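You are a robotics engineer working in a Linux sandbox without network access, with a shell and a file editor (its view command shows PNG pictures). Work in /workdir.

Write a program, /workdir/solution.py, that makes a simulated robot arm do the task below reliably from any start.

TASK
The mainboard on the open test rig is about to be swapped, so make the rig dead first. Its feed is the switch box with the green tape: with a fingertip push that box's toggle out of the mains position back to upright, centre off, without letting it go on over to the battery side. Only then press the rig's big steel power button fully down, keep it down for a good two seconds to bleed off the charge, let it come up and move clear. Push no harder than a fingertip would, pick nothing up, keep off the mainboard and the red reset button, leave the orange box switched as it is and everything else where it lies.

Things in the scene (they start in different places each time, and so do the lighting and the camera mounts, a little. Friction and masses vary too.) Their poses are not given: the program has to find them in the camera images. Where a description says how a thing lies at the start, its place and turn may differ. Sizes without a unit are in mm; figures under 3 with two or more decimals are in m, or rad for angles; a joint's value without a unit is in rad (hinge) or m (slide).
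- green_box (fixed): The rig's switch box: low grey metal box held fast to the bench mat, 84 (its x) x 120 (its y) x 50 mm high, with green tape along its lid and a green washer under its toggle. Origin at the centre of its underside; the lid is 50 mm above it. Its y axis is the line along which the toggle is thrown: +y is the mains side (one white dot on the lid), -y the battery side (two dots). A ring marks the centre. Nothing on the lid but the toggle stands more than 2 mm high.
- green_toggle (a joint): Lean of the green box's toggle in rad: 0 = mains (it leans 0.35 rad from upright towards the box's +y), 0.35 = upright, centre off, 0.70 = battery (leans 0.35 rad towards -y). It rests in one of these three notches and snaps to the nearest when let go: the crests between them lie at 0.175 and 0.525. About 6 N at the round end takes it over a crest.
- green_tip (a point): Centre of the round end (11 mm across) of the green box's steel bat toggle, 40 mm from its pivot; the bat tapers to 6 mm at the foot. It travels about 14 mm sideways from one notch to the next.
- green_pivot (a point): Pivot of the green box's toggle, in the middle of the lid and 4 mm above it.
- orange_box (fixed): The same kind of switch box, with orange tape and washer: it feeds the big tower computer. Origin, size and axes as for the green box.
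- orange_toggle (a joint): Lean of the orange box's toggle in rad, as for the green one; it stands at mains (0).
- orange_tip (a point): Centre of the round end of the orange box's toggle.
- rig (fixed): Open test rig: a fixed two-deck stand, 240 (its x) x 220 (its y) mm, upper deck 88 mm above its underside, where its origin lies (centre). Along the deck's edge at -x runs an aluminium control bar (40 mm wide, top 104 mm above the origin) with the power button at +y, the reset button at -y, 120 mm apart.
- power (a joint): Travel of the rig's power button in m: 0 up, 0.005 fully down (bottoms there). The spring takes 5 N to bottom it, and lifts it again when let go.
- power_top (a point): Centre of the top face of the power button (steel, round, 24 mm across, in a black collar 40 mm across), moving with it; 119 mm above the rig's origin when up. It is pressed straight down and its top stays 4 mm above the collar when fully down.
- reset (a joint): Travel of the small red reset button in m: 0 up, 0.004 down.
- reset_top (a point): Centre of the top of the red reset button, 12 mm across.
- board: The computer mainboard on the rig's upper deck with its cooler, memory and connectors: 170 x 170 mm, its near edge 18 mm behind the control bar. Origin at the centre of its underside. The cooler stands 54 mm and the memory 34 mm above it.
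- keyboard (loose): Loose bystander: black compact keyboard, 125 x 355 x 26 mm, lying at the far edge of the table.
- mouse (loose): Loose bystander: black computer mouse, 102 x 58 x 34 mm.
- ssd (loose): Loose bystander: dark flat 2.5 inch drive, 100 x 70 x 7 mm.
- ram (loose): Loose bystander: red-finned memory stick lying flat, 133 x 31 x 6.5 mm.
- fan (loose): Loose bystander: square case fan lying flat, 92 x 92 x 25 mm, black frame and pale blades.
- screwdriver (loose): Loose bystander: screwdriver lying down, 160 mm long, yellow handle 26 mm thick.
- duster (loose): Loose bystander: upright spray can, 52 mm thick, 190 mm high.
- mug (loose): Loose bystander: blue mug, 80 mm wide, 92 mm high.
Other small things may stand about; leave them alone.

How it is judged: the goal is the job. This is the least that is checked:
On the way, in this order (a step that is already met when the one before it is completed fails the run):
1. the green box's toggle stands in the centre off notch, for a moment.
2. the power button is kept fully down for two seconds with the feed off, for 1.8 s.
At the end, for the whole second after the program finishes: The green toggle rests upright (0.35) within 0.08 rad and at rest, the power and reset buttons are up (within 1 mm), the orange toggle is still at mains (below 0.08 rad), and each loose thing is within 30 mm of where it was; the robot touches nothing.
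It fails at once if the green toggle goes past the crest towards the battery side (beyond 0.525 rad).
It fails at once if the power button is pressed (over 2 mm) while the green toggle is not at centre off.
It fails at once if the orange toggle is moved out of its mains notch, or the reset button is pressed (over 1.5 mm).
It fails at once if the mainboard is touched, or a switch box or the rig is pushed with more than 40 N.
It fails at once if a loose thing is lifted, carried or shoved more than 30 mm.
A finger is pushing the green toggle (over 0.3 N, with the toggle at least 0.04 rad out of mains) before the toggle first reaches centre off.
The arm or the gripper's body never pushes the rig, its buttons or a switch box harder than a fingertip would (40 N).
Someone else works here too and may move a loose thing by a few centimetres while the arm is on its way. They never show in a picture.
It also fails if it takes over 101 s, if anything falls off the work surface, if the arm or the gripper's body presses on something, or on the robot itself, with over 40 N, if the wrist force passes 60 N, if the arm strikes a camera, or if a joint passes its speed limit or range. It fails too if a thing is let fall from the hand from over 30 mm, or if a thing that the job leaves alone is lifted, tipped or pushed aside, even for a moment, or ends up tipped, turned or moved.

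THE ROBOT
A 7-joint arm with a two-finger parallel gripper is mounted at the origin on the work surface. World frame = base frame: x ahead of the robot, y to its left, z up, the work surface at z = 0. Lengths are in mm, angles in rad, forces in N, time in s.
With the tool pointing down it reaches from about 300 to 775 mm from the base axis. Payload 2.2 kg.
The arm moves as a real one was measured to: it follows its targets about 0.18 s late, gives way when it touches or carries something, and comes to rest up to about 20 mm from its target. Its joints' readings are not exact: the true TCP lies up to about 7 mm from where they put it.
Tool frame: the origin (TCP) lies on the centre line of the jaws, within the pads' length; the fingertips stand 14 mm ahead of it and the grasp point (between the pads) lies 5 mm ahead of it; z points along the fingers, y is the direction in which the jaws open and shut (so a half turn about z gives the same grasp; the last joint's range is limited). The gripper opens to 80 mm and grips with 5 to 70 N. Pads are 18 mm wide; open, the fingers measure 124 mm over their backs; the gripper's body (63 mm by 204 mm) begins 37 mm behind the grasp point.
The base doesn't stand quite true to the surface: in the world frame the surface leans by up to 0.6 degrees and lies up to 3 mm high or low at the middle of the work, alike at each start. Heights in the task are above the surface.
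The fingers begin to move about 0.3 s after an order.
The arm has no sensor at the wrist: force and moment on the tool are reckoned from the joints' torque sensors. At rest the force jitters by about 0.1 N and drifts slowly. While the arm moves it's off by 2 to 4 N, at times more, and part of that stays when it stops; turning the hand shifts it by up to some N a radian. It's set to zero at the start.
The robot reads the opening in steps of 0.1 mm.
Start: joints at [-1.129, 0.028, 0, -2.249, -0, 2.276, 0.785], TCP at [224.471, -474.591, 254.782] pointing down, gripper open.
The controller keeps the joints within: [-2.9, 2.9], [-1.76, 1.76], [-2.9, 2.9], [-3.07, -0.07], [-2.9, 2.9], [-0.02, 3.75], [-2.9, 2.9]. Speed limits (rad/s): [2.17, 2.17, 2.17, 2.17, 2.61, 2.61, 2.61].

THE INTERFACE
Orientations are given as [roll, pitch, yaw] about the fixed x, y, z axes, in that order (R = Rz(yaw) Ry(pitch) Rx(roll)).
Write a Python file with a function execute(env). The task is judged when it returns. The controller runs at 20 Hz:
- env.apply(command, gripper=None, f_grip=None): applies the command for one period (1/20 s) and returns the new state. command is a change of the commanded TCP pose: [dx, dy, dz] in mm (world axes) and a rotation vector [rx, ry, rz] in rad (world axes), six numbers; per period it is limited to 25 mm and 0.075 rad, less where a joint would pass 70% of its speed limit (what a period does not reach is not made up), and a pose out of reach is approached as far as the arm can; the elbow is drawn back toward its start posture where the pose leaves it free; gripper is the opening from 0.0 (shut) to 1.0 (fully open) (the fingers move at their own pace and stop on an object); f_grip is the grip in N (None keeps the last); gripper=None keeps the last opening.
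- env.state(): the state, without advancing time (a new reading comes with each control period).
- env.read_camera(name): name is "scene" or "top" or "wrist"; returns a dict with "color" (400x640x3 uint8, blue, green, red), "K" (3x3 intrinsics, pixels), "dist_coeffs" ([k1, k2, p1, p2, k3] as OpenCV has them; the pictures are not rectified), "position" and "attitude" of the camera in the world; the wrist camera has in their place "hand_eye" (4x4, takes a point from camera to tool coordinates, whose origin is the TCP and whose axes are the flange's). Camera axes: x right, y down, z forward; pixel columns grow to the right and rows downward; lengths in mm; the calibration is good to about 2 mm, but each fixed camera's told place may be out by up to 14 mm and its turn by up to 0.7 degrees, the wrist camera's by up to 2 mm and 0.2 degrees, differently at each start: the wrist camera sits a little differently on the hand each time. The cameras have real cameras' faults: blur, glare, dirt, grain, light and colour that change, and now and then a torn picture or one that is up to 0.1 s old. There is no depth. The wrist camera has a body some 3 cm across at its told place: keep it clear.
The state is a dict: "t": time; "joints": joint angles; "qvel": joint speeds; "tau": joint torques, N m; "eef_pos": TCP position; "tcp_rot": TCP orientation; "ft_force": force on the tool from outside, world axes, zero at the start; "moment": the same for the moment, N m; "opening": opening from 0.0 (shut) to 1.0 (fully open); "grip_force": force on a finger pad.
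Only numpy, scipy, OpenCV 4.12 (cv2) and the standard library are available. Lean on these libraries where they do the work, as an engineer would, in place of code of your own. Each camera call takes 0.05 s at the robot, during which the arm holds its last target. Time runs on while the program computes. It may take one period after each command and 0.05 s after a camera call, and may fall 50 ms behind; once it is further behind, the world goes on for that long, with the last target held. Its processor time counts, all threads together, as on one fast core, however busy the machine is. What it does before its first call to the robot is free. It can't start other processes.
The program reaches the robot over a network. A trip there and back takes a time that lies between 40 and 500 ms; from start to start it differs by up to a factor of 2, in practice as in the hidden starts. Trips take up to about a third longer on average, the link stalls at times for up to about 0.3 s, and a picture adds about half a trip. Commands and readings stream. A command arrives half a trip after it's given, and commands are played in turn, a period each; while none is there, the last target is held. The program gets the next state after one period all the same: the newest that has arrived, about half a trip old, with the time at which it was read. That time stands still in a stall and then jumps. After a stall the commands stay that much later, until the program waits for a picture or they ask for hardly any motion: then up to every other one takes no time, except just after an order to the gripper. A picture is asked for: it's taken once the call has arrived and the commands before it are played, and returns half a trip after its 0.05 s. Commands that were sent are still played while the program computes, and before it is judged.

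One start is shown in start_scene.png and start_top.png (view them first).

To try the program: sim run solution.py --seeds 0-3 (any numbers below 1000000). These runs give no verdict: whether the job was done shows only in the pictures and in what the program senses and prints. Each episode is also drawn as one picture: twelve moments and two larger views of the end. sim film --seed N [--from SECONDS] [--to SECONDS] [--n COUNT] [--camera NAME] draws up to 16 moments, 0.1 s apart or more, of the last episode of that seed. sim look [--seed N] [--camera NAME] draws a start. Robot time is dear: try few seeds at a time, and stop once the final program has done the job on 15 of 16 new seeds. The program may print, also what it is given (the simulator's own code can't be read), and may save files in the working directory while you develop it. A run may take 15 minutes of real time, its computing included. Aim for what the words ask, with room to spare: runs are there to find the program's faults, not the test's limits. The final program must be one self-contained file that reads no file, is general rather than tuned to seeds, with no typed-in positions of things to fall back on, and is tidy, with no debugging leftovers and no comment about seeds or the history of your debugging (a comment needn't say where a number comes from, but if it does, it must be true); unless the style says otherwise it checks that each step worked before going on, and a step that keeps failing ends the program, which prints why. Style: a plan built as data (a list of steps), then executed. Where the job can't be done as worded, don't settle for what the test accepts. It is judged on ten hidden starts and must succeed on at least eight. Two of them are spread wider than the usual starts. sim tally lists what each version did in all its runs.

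View /workdir/start_scene.png

View /workdir/start_top.png

```bash
cd /workdir; ls -la; sim --help; sim run --help; sim look --help; sim film --help; nproc; python3 -c "import cv2,scipy;print(cv2.__version__,scipy.__version__)"
```

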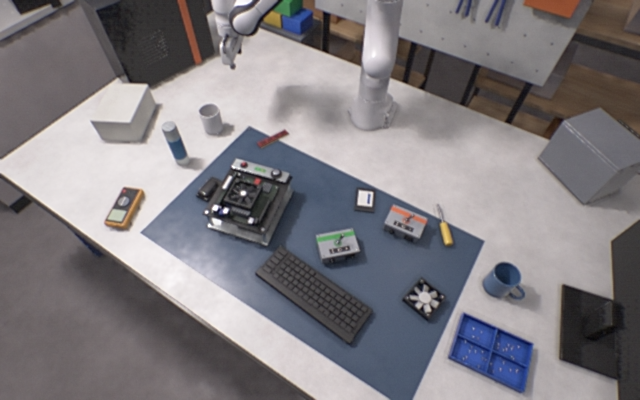

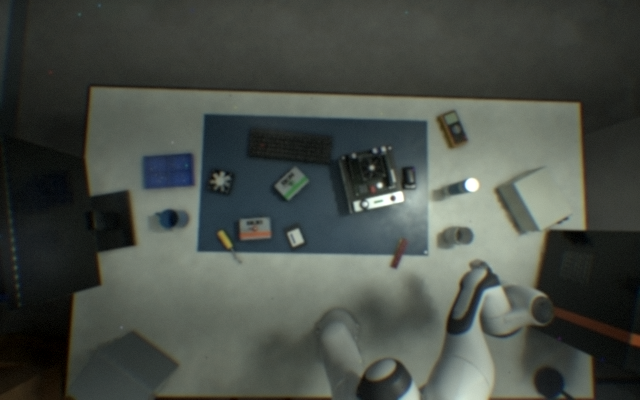

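```text
total 640
drwxr-xr-x  3 agent agent   4096 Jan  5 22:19 .
drwxr-xr-x 23 root  root    4096 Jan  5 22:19 ..
drwxr-xr-x  2 agent agent   4096 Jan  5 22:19 pics
-rw-r--r--  1 agent agent 319455 Jan  1  1970 start_scene.png
-rw-r--r--  1 agent agent 320484 Jan  1  1970 start_top.png
usage: sim [-h] {run,look,film,tally} ...

positional arguments:
  {run,look,film,tally}

options:
  -h, --help            show this help message and exit
usage: sim run [-h] [--seeds SEEDS] [--film] program

positional arguments:
  program

options:
  -h, --help     show this help message and exit
  --seeds SEEDS
  --film
usage: sim look [-h] [--seed SEED] [--camera CAMERA]

options:
  -h, --help       show this help message and exit
  --seed SEED
  --camera CAMERA
usage: sim film [-h] [--seed SEED] [--from START] [--to STOP] [--n N]
                [--camera CAMERA]

options:
  -h, --help       show this help message and exit
  --seed SEED
  --from START
  --to STOP
  --n N
  --camera CAMERA
4
4.12.0 1.16.1
```

```bash
cd /workdir; for s in 0 1 2 3 4 5 6 7; do sim look --seed $s --camera top; done; sim look --seed 0 --camera wrist; sim look --seed 1; ls pics
```

```text
picture: /workdir/pics/look_1.png
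picture: /workdir/pics/look_2.png
picture: /workdir/pics/look_3.png
picture: /workdir/pics/look_4.png
picture: /workdir/pics/look_5.png
picture: /workdir/pics/look_6.png
picture: /workdir/pics/look_7.png
picture: /workdir/pics/look_8.png
picture: /workdir/pics/look_9.png
picture: /workdir/pics/look_10.png
look_1.png
look_10.png
look_2.png
look_3.png
look_4.png
look_5.png
look_6.png
look_7.png
look_8.png
look_9.png
```

```bash
cd /workdir; python3 -c "
import cv2,numpy as np
im=[cv2.imread(f'pics/look_{i}.png') for i in range(1,11)]
print([i.shape for i in im])
im=[cv2.resize(i,(640,400)) for i in im]
cv2.imwrite('m.png',np.vstack([np.hstack(im[i:i+3]) for i in (0,3,6)]))"
```

View /workdir/m.png

```text
[(400, 640, 3), (400, 640, 3), (400, 640, 3), (400, 640, 3), (400, 640, 3), (400, 640, 3), (400, 640, 3), (400, 640, 3), (400, 640, 3), (400, 640, 3)]
```

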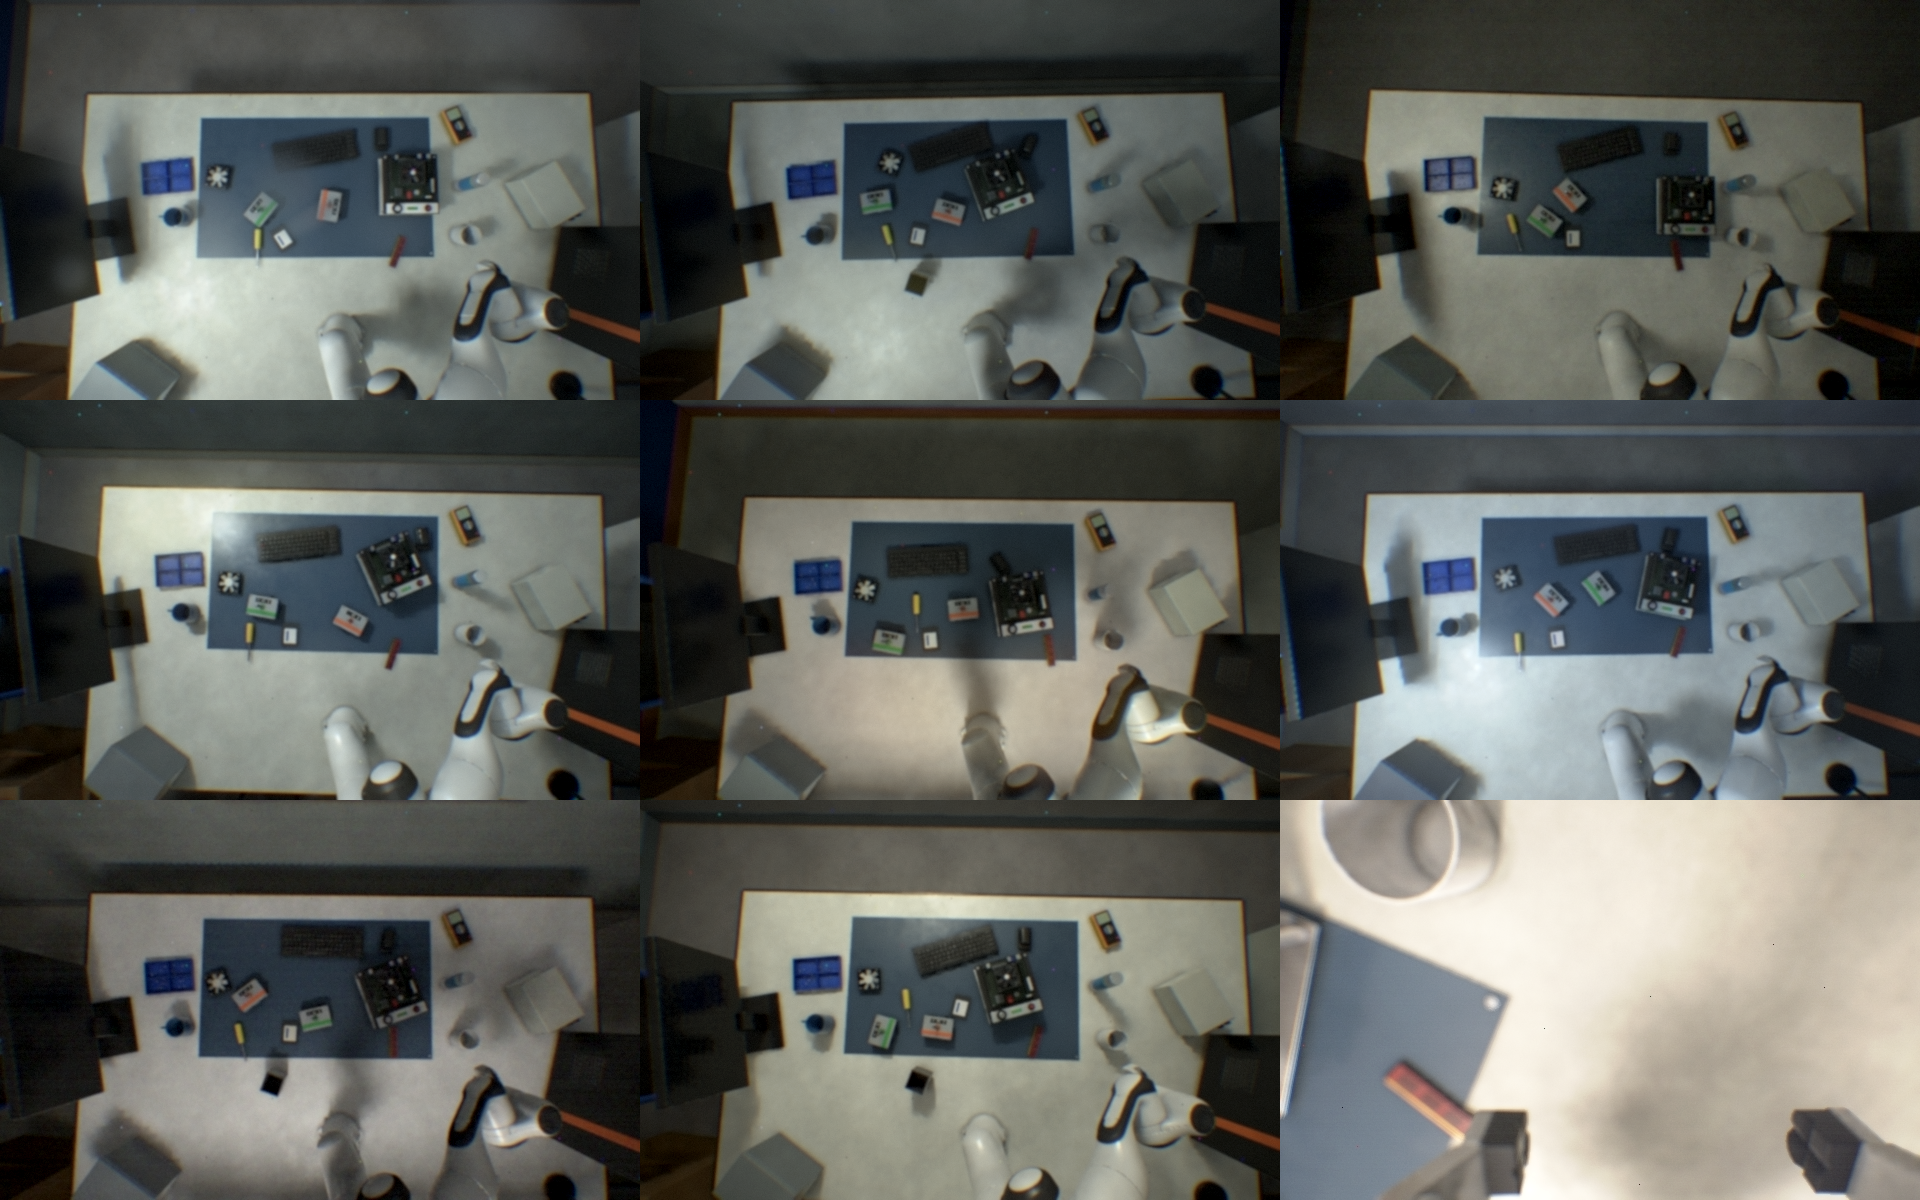

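```bash
cd /workdir; mkdir -p d; cat > ex0.py <<'E'
import numpy as np, cv2, pickle, time
from scipy.spatial.transform import Rotation as R
np.set_printoptions(precision=3,suppress=True,linewidth=160)
def execute(env):
    s=env.state(); print(s)
    D={}
    for n in ('top','scene','wrist'):
        c=env.read_camera(n); D[n]=c
        print(n,{k:v for k,v in c.items() if k!='color'}, env.state()['t'])
    pickle.dump(D,open('d/cams.pkl','wb'))
E
sim run ex0.py --seeds 0
```

```text
seed 0: ran (3.83 s)
  peaks (forces smoothed over 0.04 s; joint_speed as a share of its limit): {'wrist_N': 0.05, 'joint_speed': 0.0}
  printed:
    {'t': 0.0, 'joints': array([-1.129,  0.032,  0.   , -2.249, -0.   ,  2.276,  0.785]), 'qvel': array([-0.002, -0.001, -0.002, -0.001,  0.001,  0.003,  0.001]), 'tau': array([ -0.1  , -29.874,  -0.059,  21.294,   0.474,   2.417,   0.052]), 'eef_pos': array([ 224.299, -474.224,  252.497]), 'tcp_rot': array([-3.142,  0.004, -1.129]), 'ft_force': array([0., 0., 0.]), 'moment': array([-0.002, -0.001, -0.003]), 'grip_force': 0.0, 'opening': 1.0006211180124223}
    top {'K': array([[291.111,   0.   , 322.744],
           [  0.   , 291.111, 202.833],
           [  0.   ,   0.   ,   1.   ]]), 'dist_coeffs': array([0., 0., 0., 0., 0.]), 'position': array([ 435.463,   73.686, 1235.695]), 'attitude': array([-3.061,  0.001, -1.584])} 0.575
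    scene {'K': array([[393.66,   0.  , 311.07],
           [  0.  , 392.64, 201.75],
           [  0.  ,   0.  ,   1.  ]]), 'dist_coeffs': array([-0.051,  0.054, -0.   ,  0.001, -0.017]), 'position': array([1113.179,  465.352, 1182.845]), 'attitude': array([-2.56 , -0.014,  2.14 ])} 1.4167
    wrist {'K': array([[362.9  ,   0.   , 312.55 ],
           [  0.   , 361.9  , 201.767],
           [  0.   ,   0.   ,   1.   ]]), 'dist_coeffs': array([-0.051,  0.055, -0.001,  0.   , -0.018]), 'hand_eye': array([[ -0.001,  -0.942,  -0.336,  71.404],
           [  1.   ,  -0.   ,  -0.001, -20.354],
           [  0.001,  -0.336,   0.942, -78.106],
           [  0.   ,   0.   ,   0.   ,   1.   ]])} 2.2667
1 run
```

```bash
cd /workdir; cat > ex1.py <<'E'
import numpy as np, cv2, pickle, time
from scipy.spatial.transform import Rotation as R
np.set_printoptions(precision=3,suppress=True,linewidth=160)
def execute(env):
    s=env.state()
    c=env.read_camera('top')
    def bp(u,v,z):
        d=R.from_euler('xyz',c['attitude']).apply(np.linalg.solve(c['K'],[u,v,1]))
        return c['position']+d*(z-c['position'][2])/d[2]
    g=bp(261,209,50); p=bp(397,208,119); print(g,p)
    P=s['eef_pos'].copy(); Q=R.from_euler('xyz',s['tcp_rot'])
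    log=[]; shots=[]
    def go(t,yaw,pitch=0,v=250,hold=30):
        nonlocal P,Q
        q=R.from_euler('xyz',[np.pi,pitch,yaw]); d=np.array(t)-P; r=(q*Q.inv()).as_rotvec()
        n=int(20*max(np.linalg.norm(d)/v,np.linalg.norm(r)/.7,.6))
        w=np.diff((1-np.cos(np.linspace(0,np.pi,n+1)))/2)
        for k in list(w)+[0]*hold:
            s=env.apply(np.r_[d*k,r*k],gripper=0.,f_grip=20); P=P+d*k; log.append((P.copy(),s))
        Q=q
        print(s['t'],'err',s['eef_pos']-P,(R.from_euler('xyz',s['tcp_rot'])*q.inv()).as_rotvec(),s['ft_force'])
    def shot():
        c=env.read_camera('wrist'); s=env.state(); shots.append((c,s)); cv2.imwrite(f'd/w{len(shots)}.png',c['color'])
    go(P+[0,0,90],-1.129,hold=0)
    go([p[0]-30,p[1],330],0); shot()
    go([p[0]-20,p[1],200],0); shot()
    go([p[0],p[1],160],0); shot()
    go([p[0],p[1],260],0,hold=0)
    go([g[0],g[1],260],0); shot()
    go([g[0],g[1],180],-.8); shot()
    go([g[0]-15,g[1]+15,135],-.8); shot()
    go([g[0],g[1],135],.75); shot()
    # small steps
    for d in ([3,0,0],[3,0,0],[-3,0,0],[-3,0,0],[0,3,0],[0,3,0],[0,-3,0],[0,-3,0],[0,0,3],[0,0,3],[0,0,-3],[0,0,-3]):
        go(P+d,.75,hold=25)
    go(P+[-20,-20,0],.75,v=6); go(P+[20,20,0],.75,v=6)
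    pickle.dump((log,shots),open('d/ex1.pkl','wb'))
E
sim run ex1.py --seeds 0; python3 -c "
import cv2,numpy as np
im=[cv2.imread(f'd/w{i}.png') for i in range(1,8)]; im+= [im[0]*0]*2
cv2.imwrite('m.png',np.vstack([np.hstack(im[i:i+3]) for i in (0,3,6)]))"
```

View /workdir/m.png

```text
seed 0: ran (63.83 s)
  peaks (forces smoothed over 0.04 s; joint_speed as a share of its limit): {'wrist_N': 2.11, 'joint_speed': 0.41}
  printed:
    [509.442 326.178  50.   ] [ 502.132 -211.073  119.   ]
    1.2 err [  0.002  -0.001 -89.999] [0.004 0.002 0.   ] [ 0.216 -0.383 -0.007]
    4.2833 err [-5.157  3.81  -2.204] [ 0.     0.006 -0.019] [-6.934 -1.307 -1.423]
    7.3 err [ 0.205  1.772 -7.06 ] [0.018 0.004 0.001] [-7.826 -0.692 -1.307]
    10.2417 err [-4.711  2.977 -2.125] [0.015 0.    0.012] [-6.971 -3.804  0.424]
    11.7167 err [  -4.837    2.728 -102.19 ] [0.013 0.001 0.013] [-7.477 -3.09   0.144]
    15.3333 err [-1.868 -1.665 -4.747] [ 0.003 -0.011  0.011] [-7.67  -2.923 -0.256]
    18.8167 err [ 1.163 -1.367 -2.515] [-0.018  0.008  0.022] [-2.933 -0.401 -1.084]
    21.7583 err [ 0.545 -1.398 -4.572] [-0.017  0.009  0.02 ] [-3.23   2.261 -0.295]
    26.3083 err [-2.803 -1.274 -1.623] [-0.006  0.006 -0.018] [-8.891 -7.301 -1.314]
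    29.225 err [-4.314 -2.885 -2.981] [-0.012  0.002 -0.014] [-7.658 -6.56  -1.152]
    31.0833 err [-4.819 -3.146 -1.601] [-0.011 -0.001 -0.014] [-7.871 -6.517  0.239]
    32.9333 err [-2.668 -1.851 -1.707] [-0.011 -0.001 -0.014] [-9.441 -7.106  0.197]
    34.775 err [-0.55  -0.516 -1.761] [-0.011 -0.001 -0.013] [-8.466 -7.146  0.789]
    36.5667 err [-1.852 -1.504 -1.772] [-0.011 -0.    -0.011] [-8.917 -6.91   1.182]
    38.475 err [-3.153 -2.496 -1.776] [-0.01  -0.    -0.008] [-7.611 -8.006 -0.188]
    40.3333 err [-2.06  -1.199 -1.796] [-0.011 -0.001 -0.011] [-7.895 -5.534  0.403]
    42.175 err [-0.974  0.112 -1.8  ] [-0.012 -0.001 -0.013] [-7.905 -4.481 -1.198]
    44.0333 err [-0.973  0.111 -4.805] [-0.012 -0.001 -0.013] [-7.995 -4.771 -0.918]
    45.8167 err [-0.975  0.112 -7.801] [-0.012 -0.001 -0.013] [-8.227 -4.875 -1.235]
    47.7333 err [-0.974  0.112 -4.802] [-0.012 -0.001 -0.013] [-8.307 -5.055 -1.081]
    49.5833 err [-0.973  0.112 -1.799] [-0.012 -0.001 -0.013] [-8.03  -4.956 -0.93 ]
    55.775 err [ 3.634  4.818 -7.072] [-0.017  0.003 -0.012] [-9.008 -4.789 -0.317]
    61.9833 err [-1.888 -4.002 -2.126] [-0.003 -0.019 -0.009] [-6.748 -8.552 -1.258]
seed 0 drawn, picture: /workdir/pics/film_2_0.png
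1 run
```

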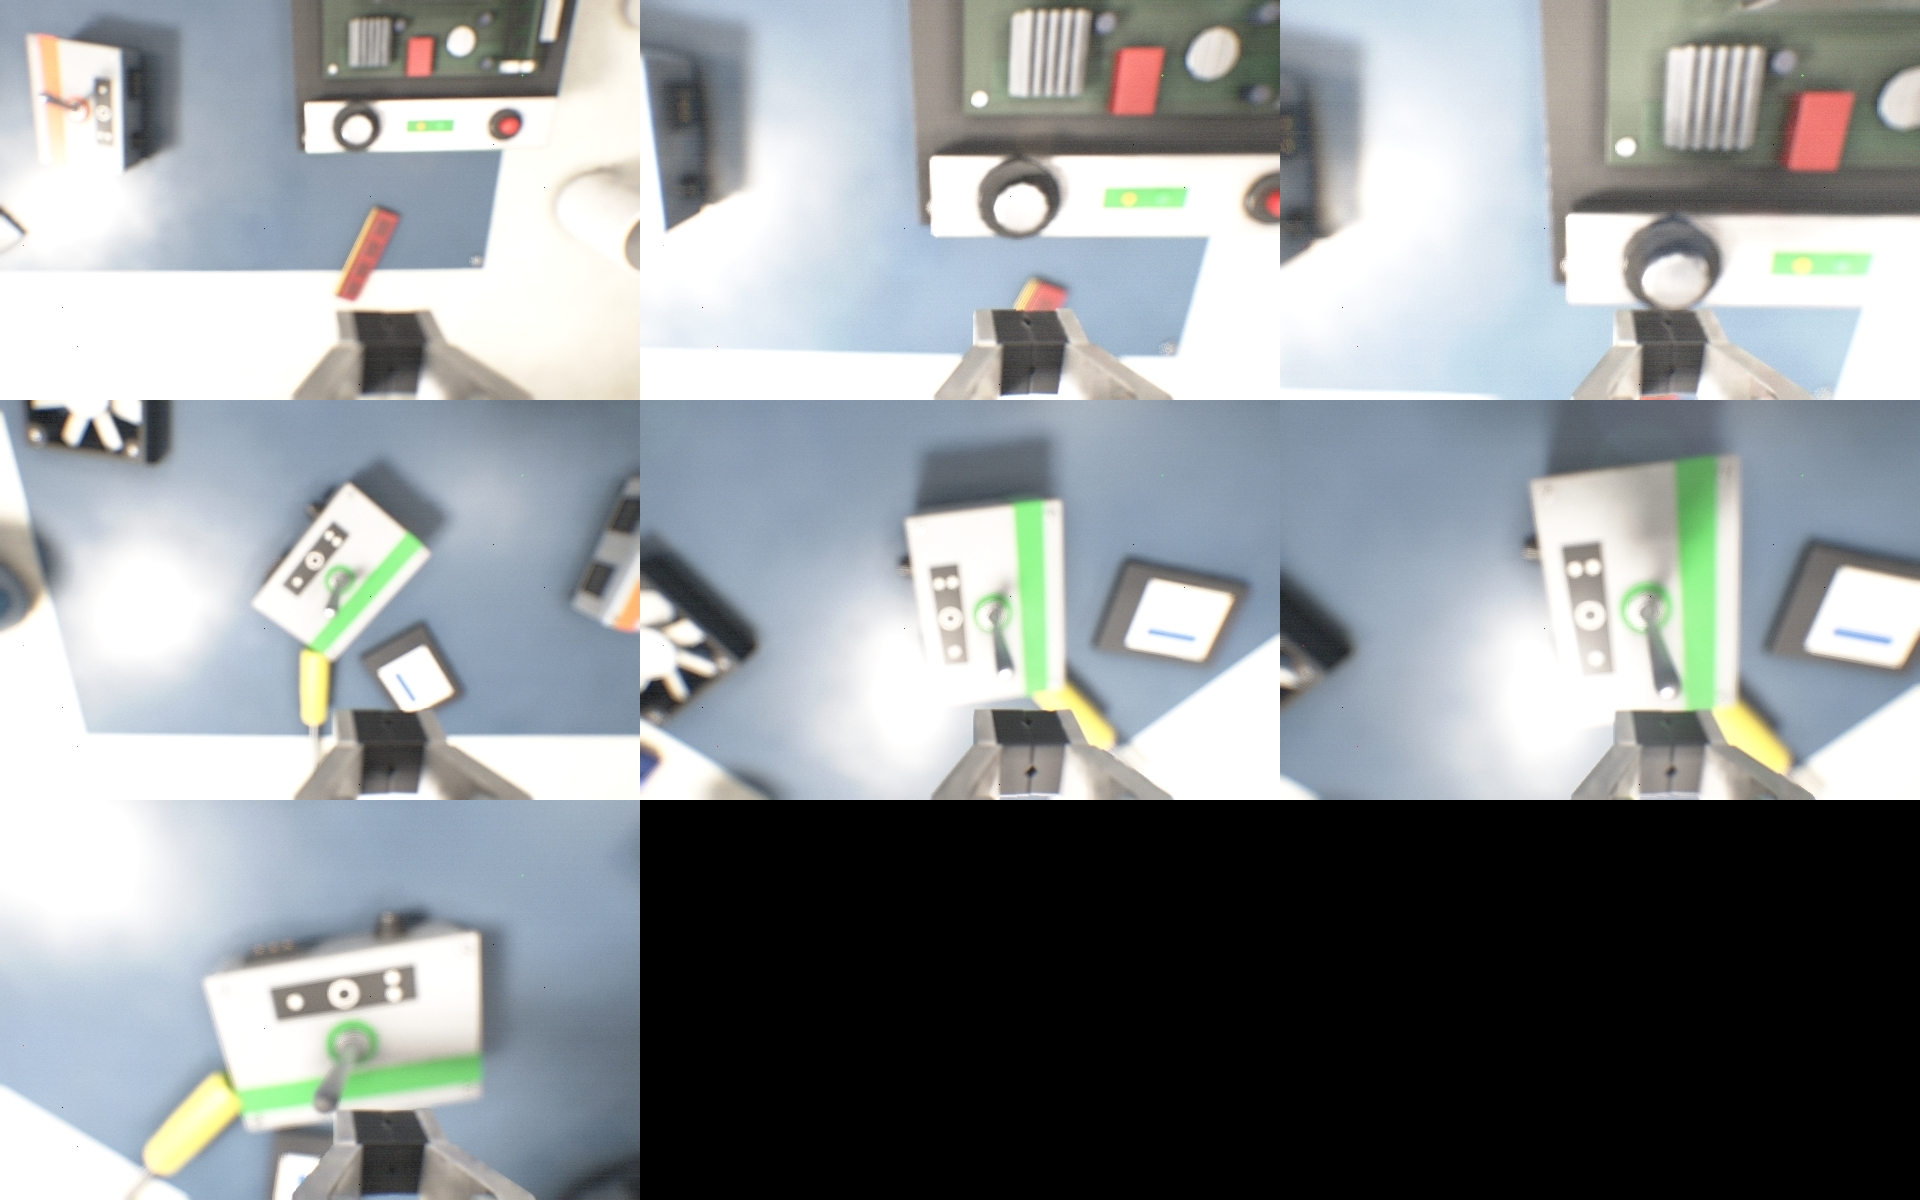

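```bash
cd /workdir; python3 -c "import matplotlib; print(matplotlib.__version__)"; cat > a1.py <<'E'
import pickle,numpy as np,cv2
np.set_printoptions(precision=2,suppress=True,linewidth=200)
log,shots=pickle.load(open('d/ex1.pkl','rb'))
for P,s in log[-250::5]: print(round(s['t'],2),P,s['eef_pos']-P,s['ft_force'],s['qvel']*100)
ims=[cv2.resize(shots[i][0]['color'][40:400,190:550],None,fx=2.5,fy=2.5,interpolation=cv2.INTER_CUBIC) for i in (5,6)]
cv2.imwrite('m.png',np.hstack(ims))
E
python3 a1.py
```

View /workdir/m.png

View /workdir/pics/film_2_0.png

```text
49.53 [509.44 326.18 135.  ] [-0.97  0.11 -1.8 ] [-8.03 -5.01 -0.9 ] [-0.09  0.21  0.05  0.13  0.11  0.11  0.06]
49.78 [509.35 326.09 135.  ] [-0.89  0.21 -1.8 ] [-7.99 -4.94 -0.86] [ 0.05  0.14 -0.07 -0.08 -0.14 -0.07  0.02]
50.01 [508.99 325.73 135.  ] [-0.53  0.56 -1.8 ] [-7.92 -5.07 -0.94] [-0.19  0.21 -0.1  -0.03 -0.04 -0.03  0.11]
50.28 [508.37 325.1  135.  ] [ 0.1   1.18 -1.8 ] [-7.76 -5.14 -0.9 ] [ 0.02 -0.01 -0.01 -0.07 -0.16 -0.15 -0.1 ]
50.53 [507.49 324.23 135.  ] [ 0.97  2.06 -1.8 ] [-7.8  -5.02 -1.05] [ 0.03 -0.09  0.03 -0.22  0.08 -0.07 -0.02]
50.73 [506.39 323.13 135.  ] [ 2.07  3.16 -1.8 ] [-7.83 -5.13 -0.94] [-0.14 -0.02  0.06  0.03  0.03 -0.13 -0.02]
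51.01 [505.1  321.84 135.  ] [ 3.42  4.36 -1.8 ] [-7.77 -5.25 -0.95] [-0.05 -0.06 -0.05  0.02  0.12  0.06 -0.04]
51.22 [503.65 320.39 135.  ] [ 4.97  5.67 -1.8 ] [-8.17 -5.46 -0.89] [ 0.14  0.   -0.16  0.15 -0.12 -0.16 -0.25]
51.52 [502.08 318.82 135.  ] [ 6.31  6.75 -2.2 ] [-7.48 -4.35 -0.54] [ 0.01 -0.09 -0.16 -0.76  0.01  0.03 -0.51]
51.73 [500.44 317.18 135.  ] [ 7.22  7.61 -3.11] [-7.03 -6.69 -1.59] [ 0.05  0.03 -0.49 -1.26 -0.08  0.4  -0.19]
52.02 [498.77 315.51 135.  ] [ 7.97  8.23 -4.59] [-8.73 -7.87 -1.94] [ 0.03 -0.07 -0.27 -1.84  0.01  1.56 -0.39]
52.27 [497.12 313.86 135.  ] [ 8.82  8.94 -5.98] [-8.08 -7.48 -4.09] [-0.08 -0.09 -0.33 -1.76  0.2   1.45 -0.4 ]
52.52 [495.54 312.27 135.  ] [ 9.38  9.38 -7.31] [-8.61 -7.5  -2.04] [ 0.   -1.08 -0.21 -2.76  0.17  1.54 -0.32]
52.77 [494.06 310.8  135.  ] [ 9.33  9.39 -7.37] [-6.76 -6.76 -2.44] [-0.03 -2.2  -0.35 -3.61  0.12  1.39 -0.27]
53.02 [492.73 309.47 135.  ] [ 8.92  9.15 -7.19] [-7.01 -6.06 -1.08] [-0.1  -2.34 -0.23 -3.47 -0.04  1.56 -0.33]
53.25 [491.59 308.33 135.  ] [ 8.54  8.9  -7.2 ] [-6.18 -5.92  0.31] [-0.06 -2.   -0.24 -3.21  0.01  1.33 -0.1 ]
53.53 [490.67 307.41 135.  ] [ 7.67  8.21 -7.21] [-7.67 -5.82  0.38] [-0.11 -1.92 -0.19 -3.1   0.05  0.96 -0.2 ]
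53.77 [489.99 306.73 135.  ] [ 6.97  7.64 -7.19] [-9.53 -7.21 -0.95] [ 0.16 -1.69 -0.31 -2.78  0.14  0.92 -0.24]
53.98 [489.58 306.32 135.  ] [ 6.36  7.15 -7.17] [-8.3  -7.78 -1.14] [ 0.03 -1.51 -0.18 -2.46  0.14  0.95 -0.28]
54.27 [489.44 306.18 135.  ] [ 5.23  6.16 -7.15] [-8.27 -7.03  1.06] [ 0.07 -1.05 -0.12 -1.85  0.02  0.64 -0.34]
54.49 [489.44 306.18 135.  ] [ 4.53  5.55 -7.13] [-8.25 -5.33  0.87] [-0.16 -0.87 -0.12 -1.49  0.11  0.31 -0.04]
54.72 [489.44 306.18 135.  ] [ 4.01  5.11 -7.11] [-8.26 -5.38  0.25] [ 0.07 -0.58 -0.14 -1.03  0.09  0.27 -0.03]
55.03 [489.44 306.18 135.  ] [ 3.65  4.83 -7.07] [-9.03 -4.8  -0.17] [ 0.13 -0.12 -0.08 -0.16  0.04  0.03  0.04]
55.27 [489.44 306.18 135.  ] [ 3.63  4.82 -7.07] [-9.03 -4.78 -0.34] [-0.06 -0.04  0.08  0.02  0.06 -0.02 -0.04]
55.53 [489.44 306.18 135.  ] [ 3.63  4.82 -7.07] [-8.96 -4.76 -0.32] [ 0.05 -0.06  0.08 -0.22  0.01  0.1  -0.07]
55.77 [489.44 306.18 135.  ] [ 3.63  4.82 -7.07] [-9.01 -4.79 -0.32] [-0.04 -0.19  0.08 -0.08 -0.04 -0.03  0.08]
56.02 [489.58 306.32 135.  ] [ 3.49  4.68 -7.07] [-9.04 -4.85 -0.38] [ 0.05 -0.18 -0.   -0.16 -0.02  0.05  0.15]
56.28 [489.99 306.73 135.  ] [ 3.08  4.27 -7.08] [-9.1  -4.88 -0.44] [ 0.25 -0.02 -0.06 -0.12 -0.04 -0.06  0.09]
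56.48 [490.67 307.41 135.  ] [ 2.4   3.59 -7.08] [-9.   -4.91 -0.43] [ 0.09 -0.12  0.02 -0.33  0.02  0.01  0.01]
56.77 [491.59 308.33 135.  ] [ 1.48  2.67 -7.07] [-9.02 -4.89 -0.28] [-0.19  0.06  0.13  0.09  0.08  0.08 -0.11]
57.03 [492.73 309.47 135.  ] [ 0.35  1.54 -7.07] [-9.35 -4.92 -0.08] [-0.09 -0.06  0.13 -0.07 -0.18  0.11  0.04]
57.27 [494.06 310.8  135.  ] [-0.95  0.22 -7.06] [-9.24 -4.92 -0.07] [ 0.1   0.05 -0.09 -0.14  0.09 -0.07  0.06]
57.48 [495.54 312.27 135.  ] [-2.42 -1.24 -7.05] [-9.   -4.86  0.02] [-0.09  0.17 -0.11  0.12 -0.06  0.1   0.21]
57.75 [497.12 313.86 135.  ] [-3.97 -2.81 -7.03] [-9.   -5.07  0.01] [-0.02 -0.01  0.25  0.04 -0.    0.07 -0.07]
57.98 [498.77 315.51 135.  ] [-5.6  -4.45 -7.03] [-8.81 -4.85 -0.3 ] [ 0.12 -0.05  0.   -0.07 -0.04 -0.01 -0.15]
58.27 [500.44 317.18 135.  ] [-7.17 -6.05 -6.95] [-9.47 -5.02  0.16] [ 0.12 -0.14  0.03  0.41  0.18 -0.15  0.06]
58.53 [502.08 318.82 135.  ] [-7.61 -6.93 -5.77] [-7.45 -4.9  -0.25] [ 0.06  0.19  0.01  1.51  0.07 -0.03  0.1 ]
58.77 [503.65 320.39 135.  ] [-7.82 -7.65 -4.43] [-8.   -4.99 -2.2 ] [ 0.09  0.16  0.1   1.42  0.   -0.21 -0.03]
59.03 [505.1  321.84 135.  ] [-7.76 -8.14 -2.92] [-8.04 -5.93 -1.22] [-0.11 -0.19  0.07  1.32  0.02 -0.08 -0.04]
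59.27 [506.39 323.13 135.  ] [-7.74 -8.6  -1.63] [-8.61 -6.17 -1.  ] [ 0.11  0.16  0.05  1.6  -0.07 -0.03  0.08]
59.53 [507.49 324.23 135.  ] [-7.02 -8.52 -1.18] [-7.92 -6.29 -2.08] [ 0.19  2.31 -0.25  2.86  0.07  0.16  0.09]
59.77 [508.37 325.1  135.  ] [-6.24 -7.94 -1.53] [-8.07 -6.49 -2.07] [ 0.44  2.05 -0.13  2.84 -0.04  0.11  0.05]
60.0 [508.99 325.73 135.  ] [-5.46 -7.23 -1.7 ] [-6.38 -7.65 -2.27] [ 0.12  1.62  0.13  2.38  0.13 -0.1  -0.05]
60.26 [509.35 326.09 135.  ] [-4.42 -6.32 -1.81] [-8.11 -6.43 -1.13] [ 0.3   1.37 -0.02  2.01 -0.05 -0.13  0.01]
60.53 [509.44 326.18 135.  ] [-3.31 -5.32 -1.93] [-7.6  -7.19 -2.3 ] [-0.07  1.17  0.04  1.47  0.08 -0.    0.03]
60.75 [509.44 326.18 135.  ] [-2.63 -4.68 -2.02] [-7.9  -8.34 -1.02] [ 0.14  0.87 -0.06  1.09 -0.05 -0.16  0.01]
61.02 [509.44 326.18 135.  ] [-2.05 -4.16 -2.09] [-6.56 -8.87 -0.73] [ 0.1   0.48 -0.05  0.81  0.13  0.02 -0.09]
61.28 [509.44 326.18 135.  ] [-1.89 -4.02 -2.13] [-6.74 -8.97 -1.11] [ 0.01  0.1  -0.    0.29  0.25  0.05 -0.08]
61.53 [509.44 326.18 135.  ] [-1.88 -4.02 -2.13] [-6.93 -8.82 -1.01] [-0.21 -0.15  0.05 -0.05 -0.06  0.1  -0.01]
61.77 [509.44 326.18 135.  ] [-1.88 -4.01 -2.12] [-6.89 -8.74 -1.15] [ 0.02  0.06  0.05 -0.14  0.11  0.01 -0.06]
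Traceback (most recent call last):
  File "<string>", line 1, in <module>
    import matplotlib; print(matplotlib.__version__)
    ^^^^^^^^^^^^^^^^^
ModuleNotFoundError: No module named 'matplotlib'
```

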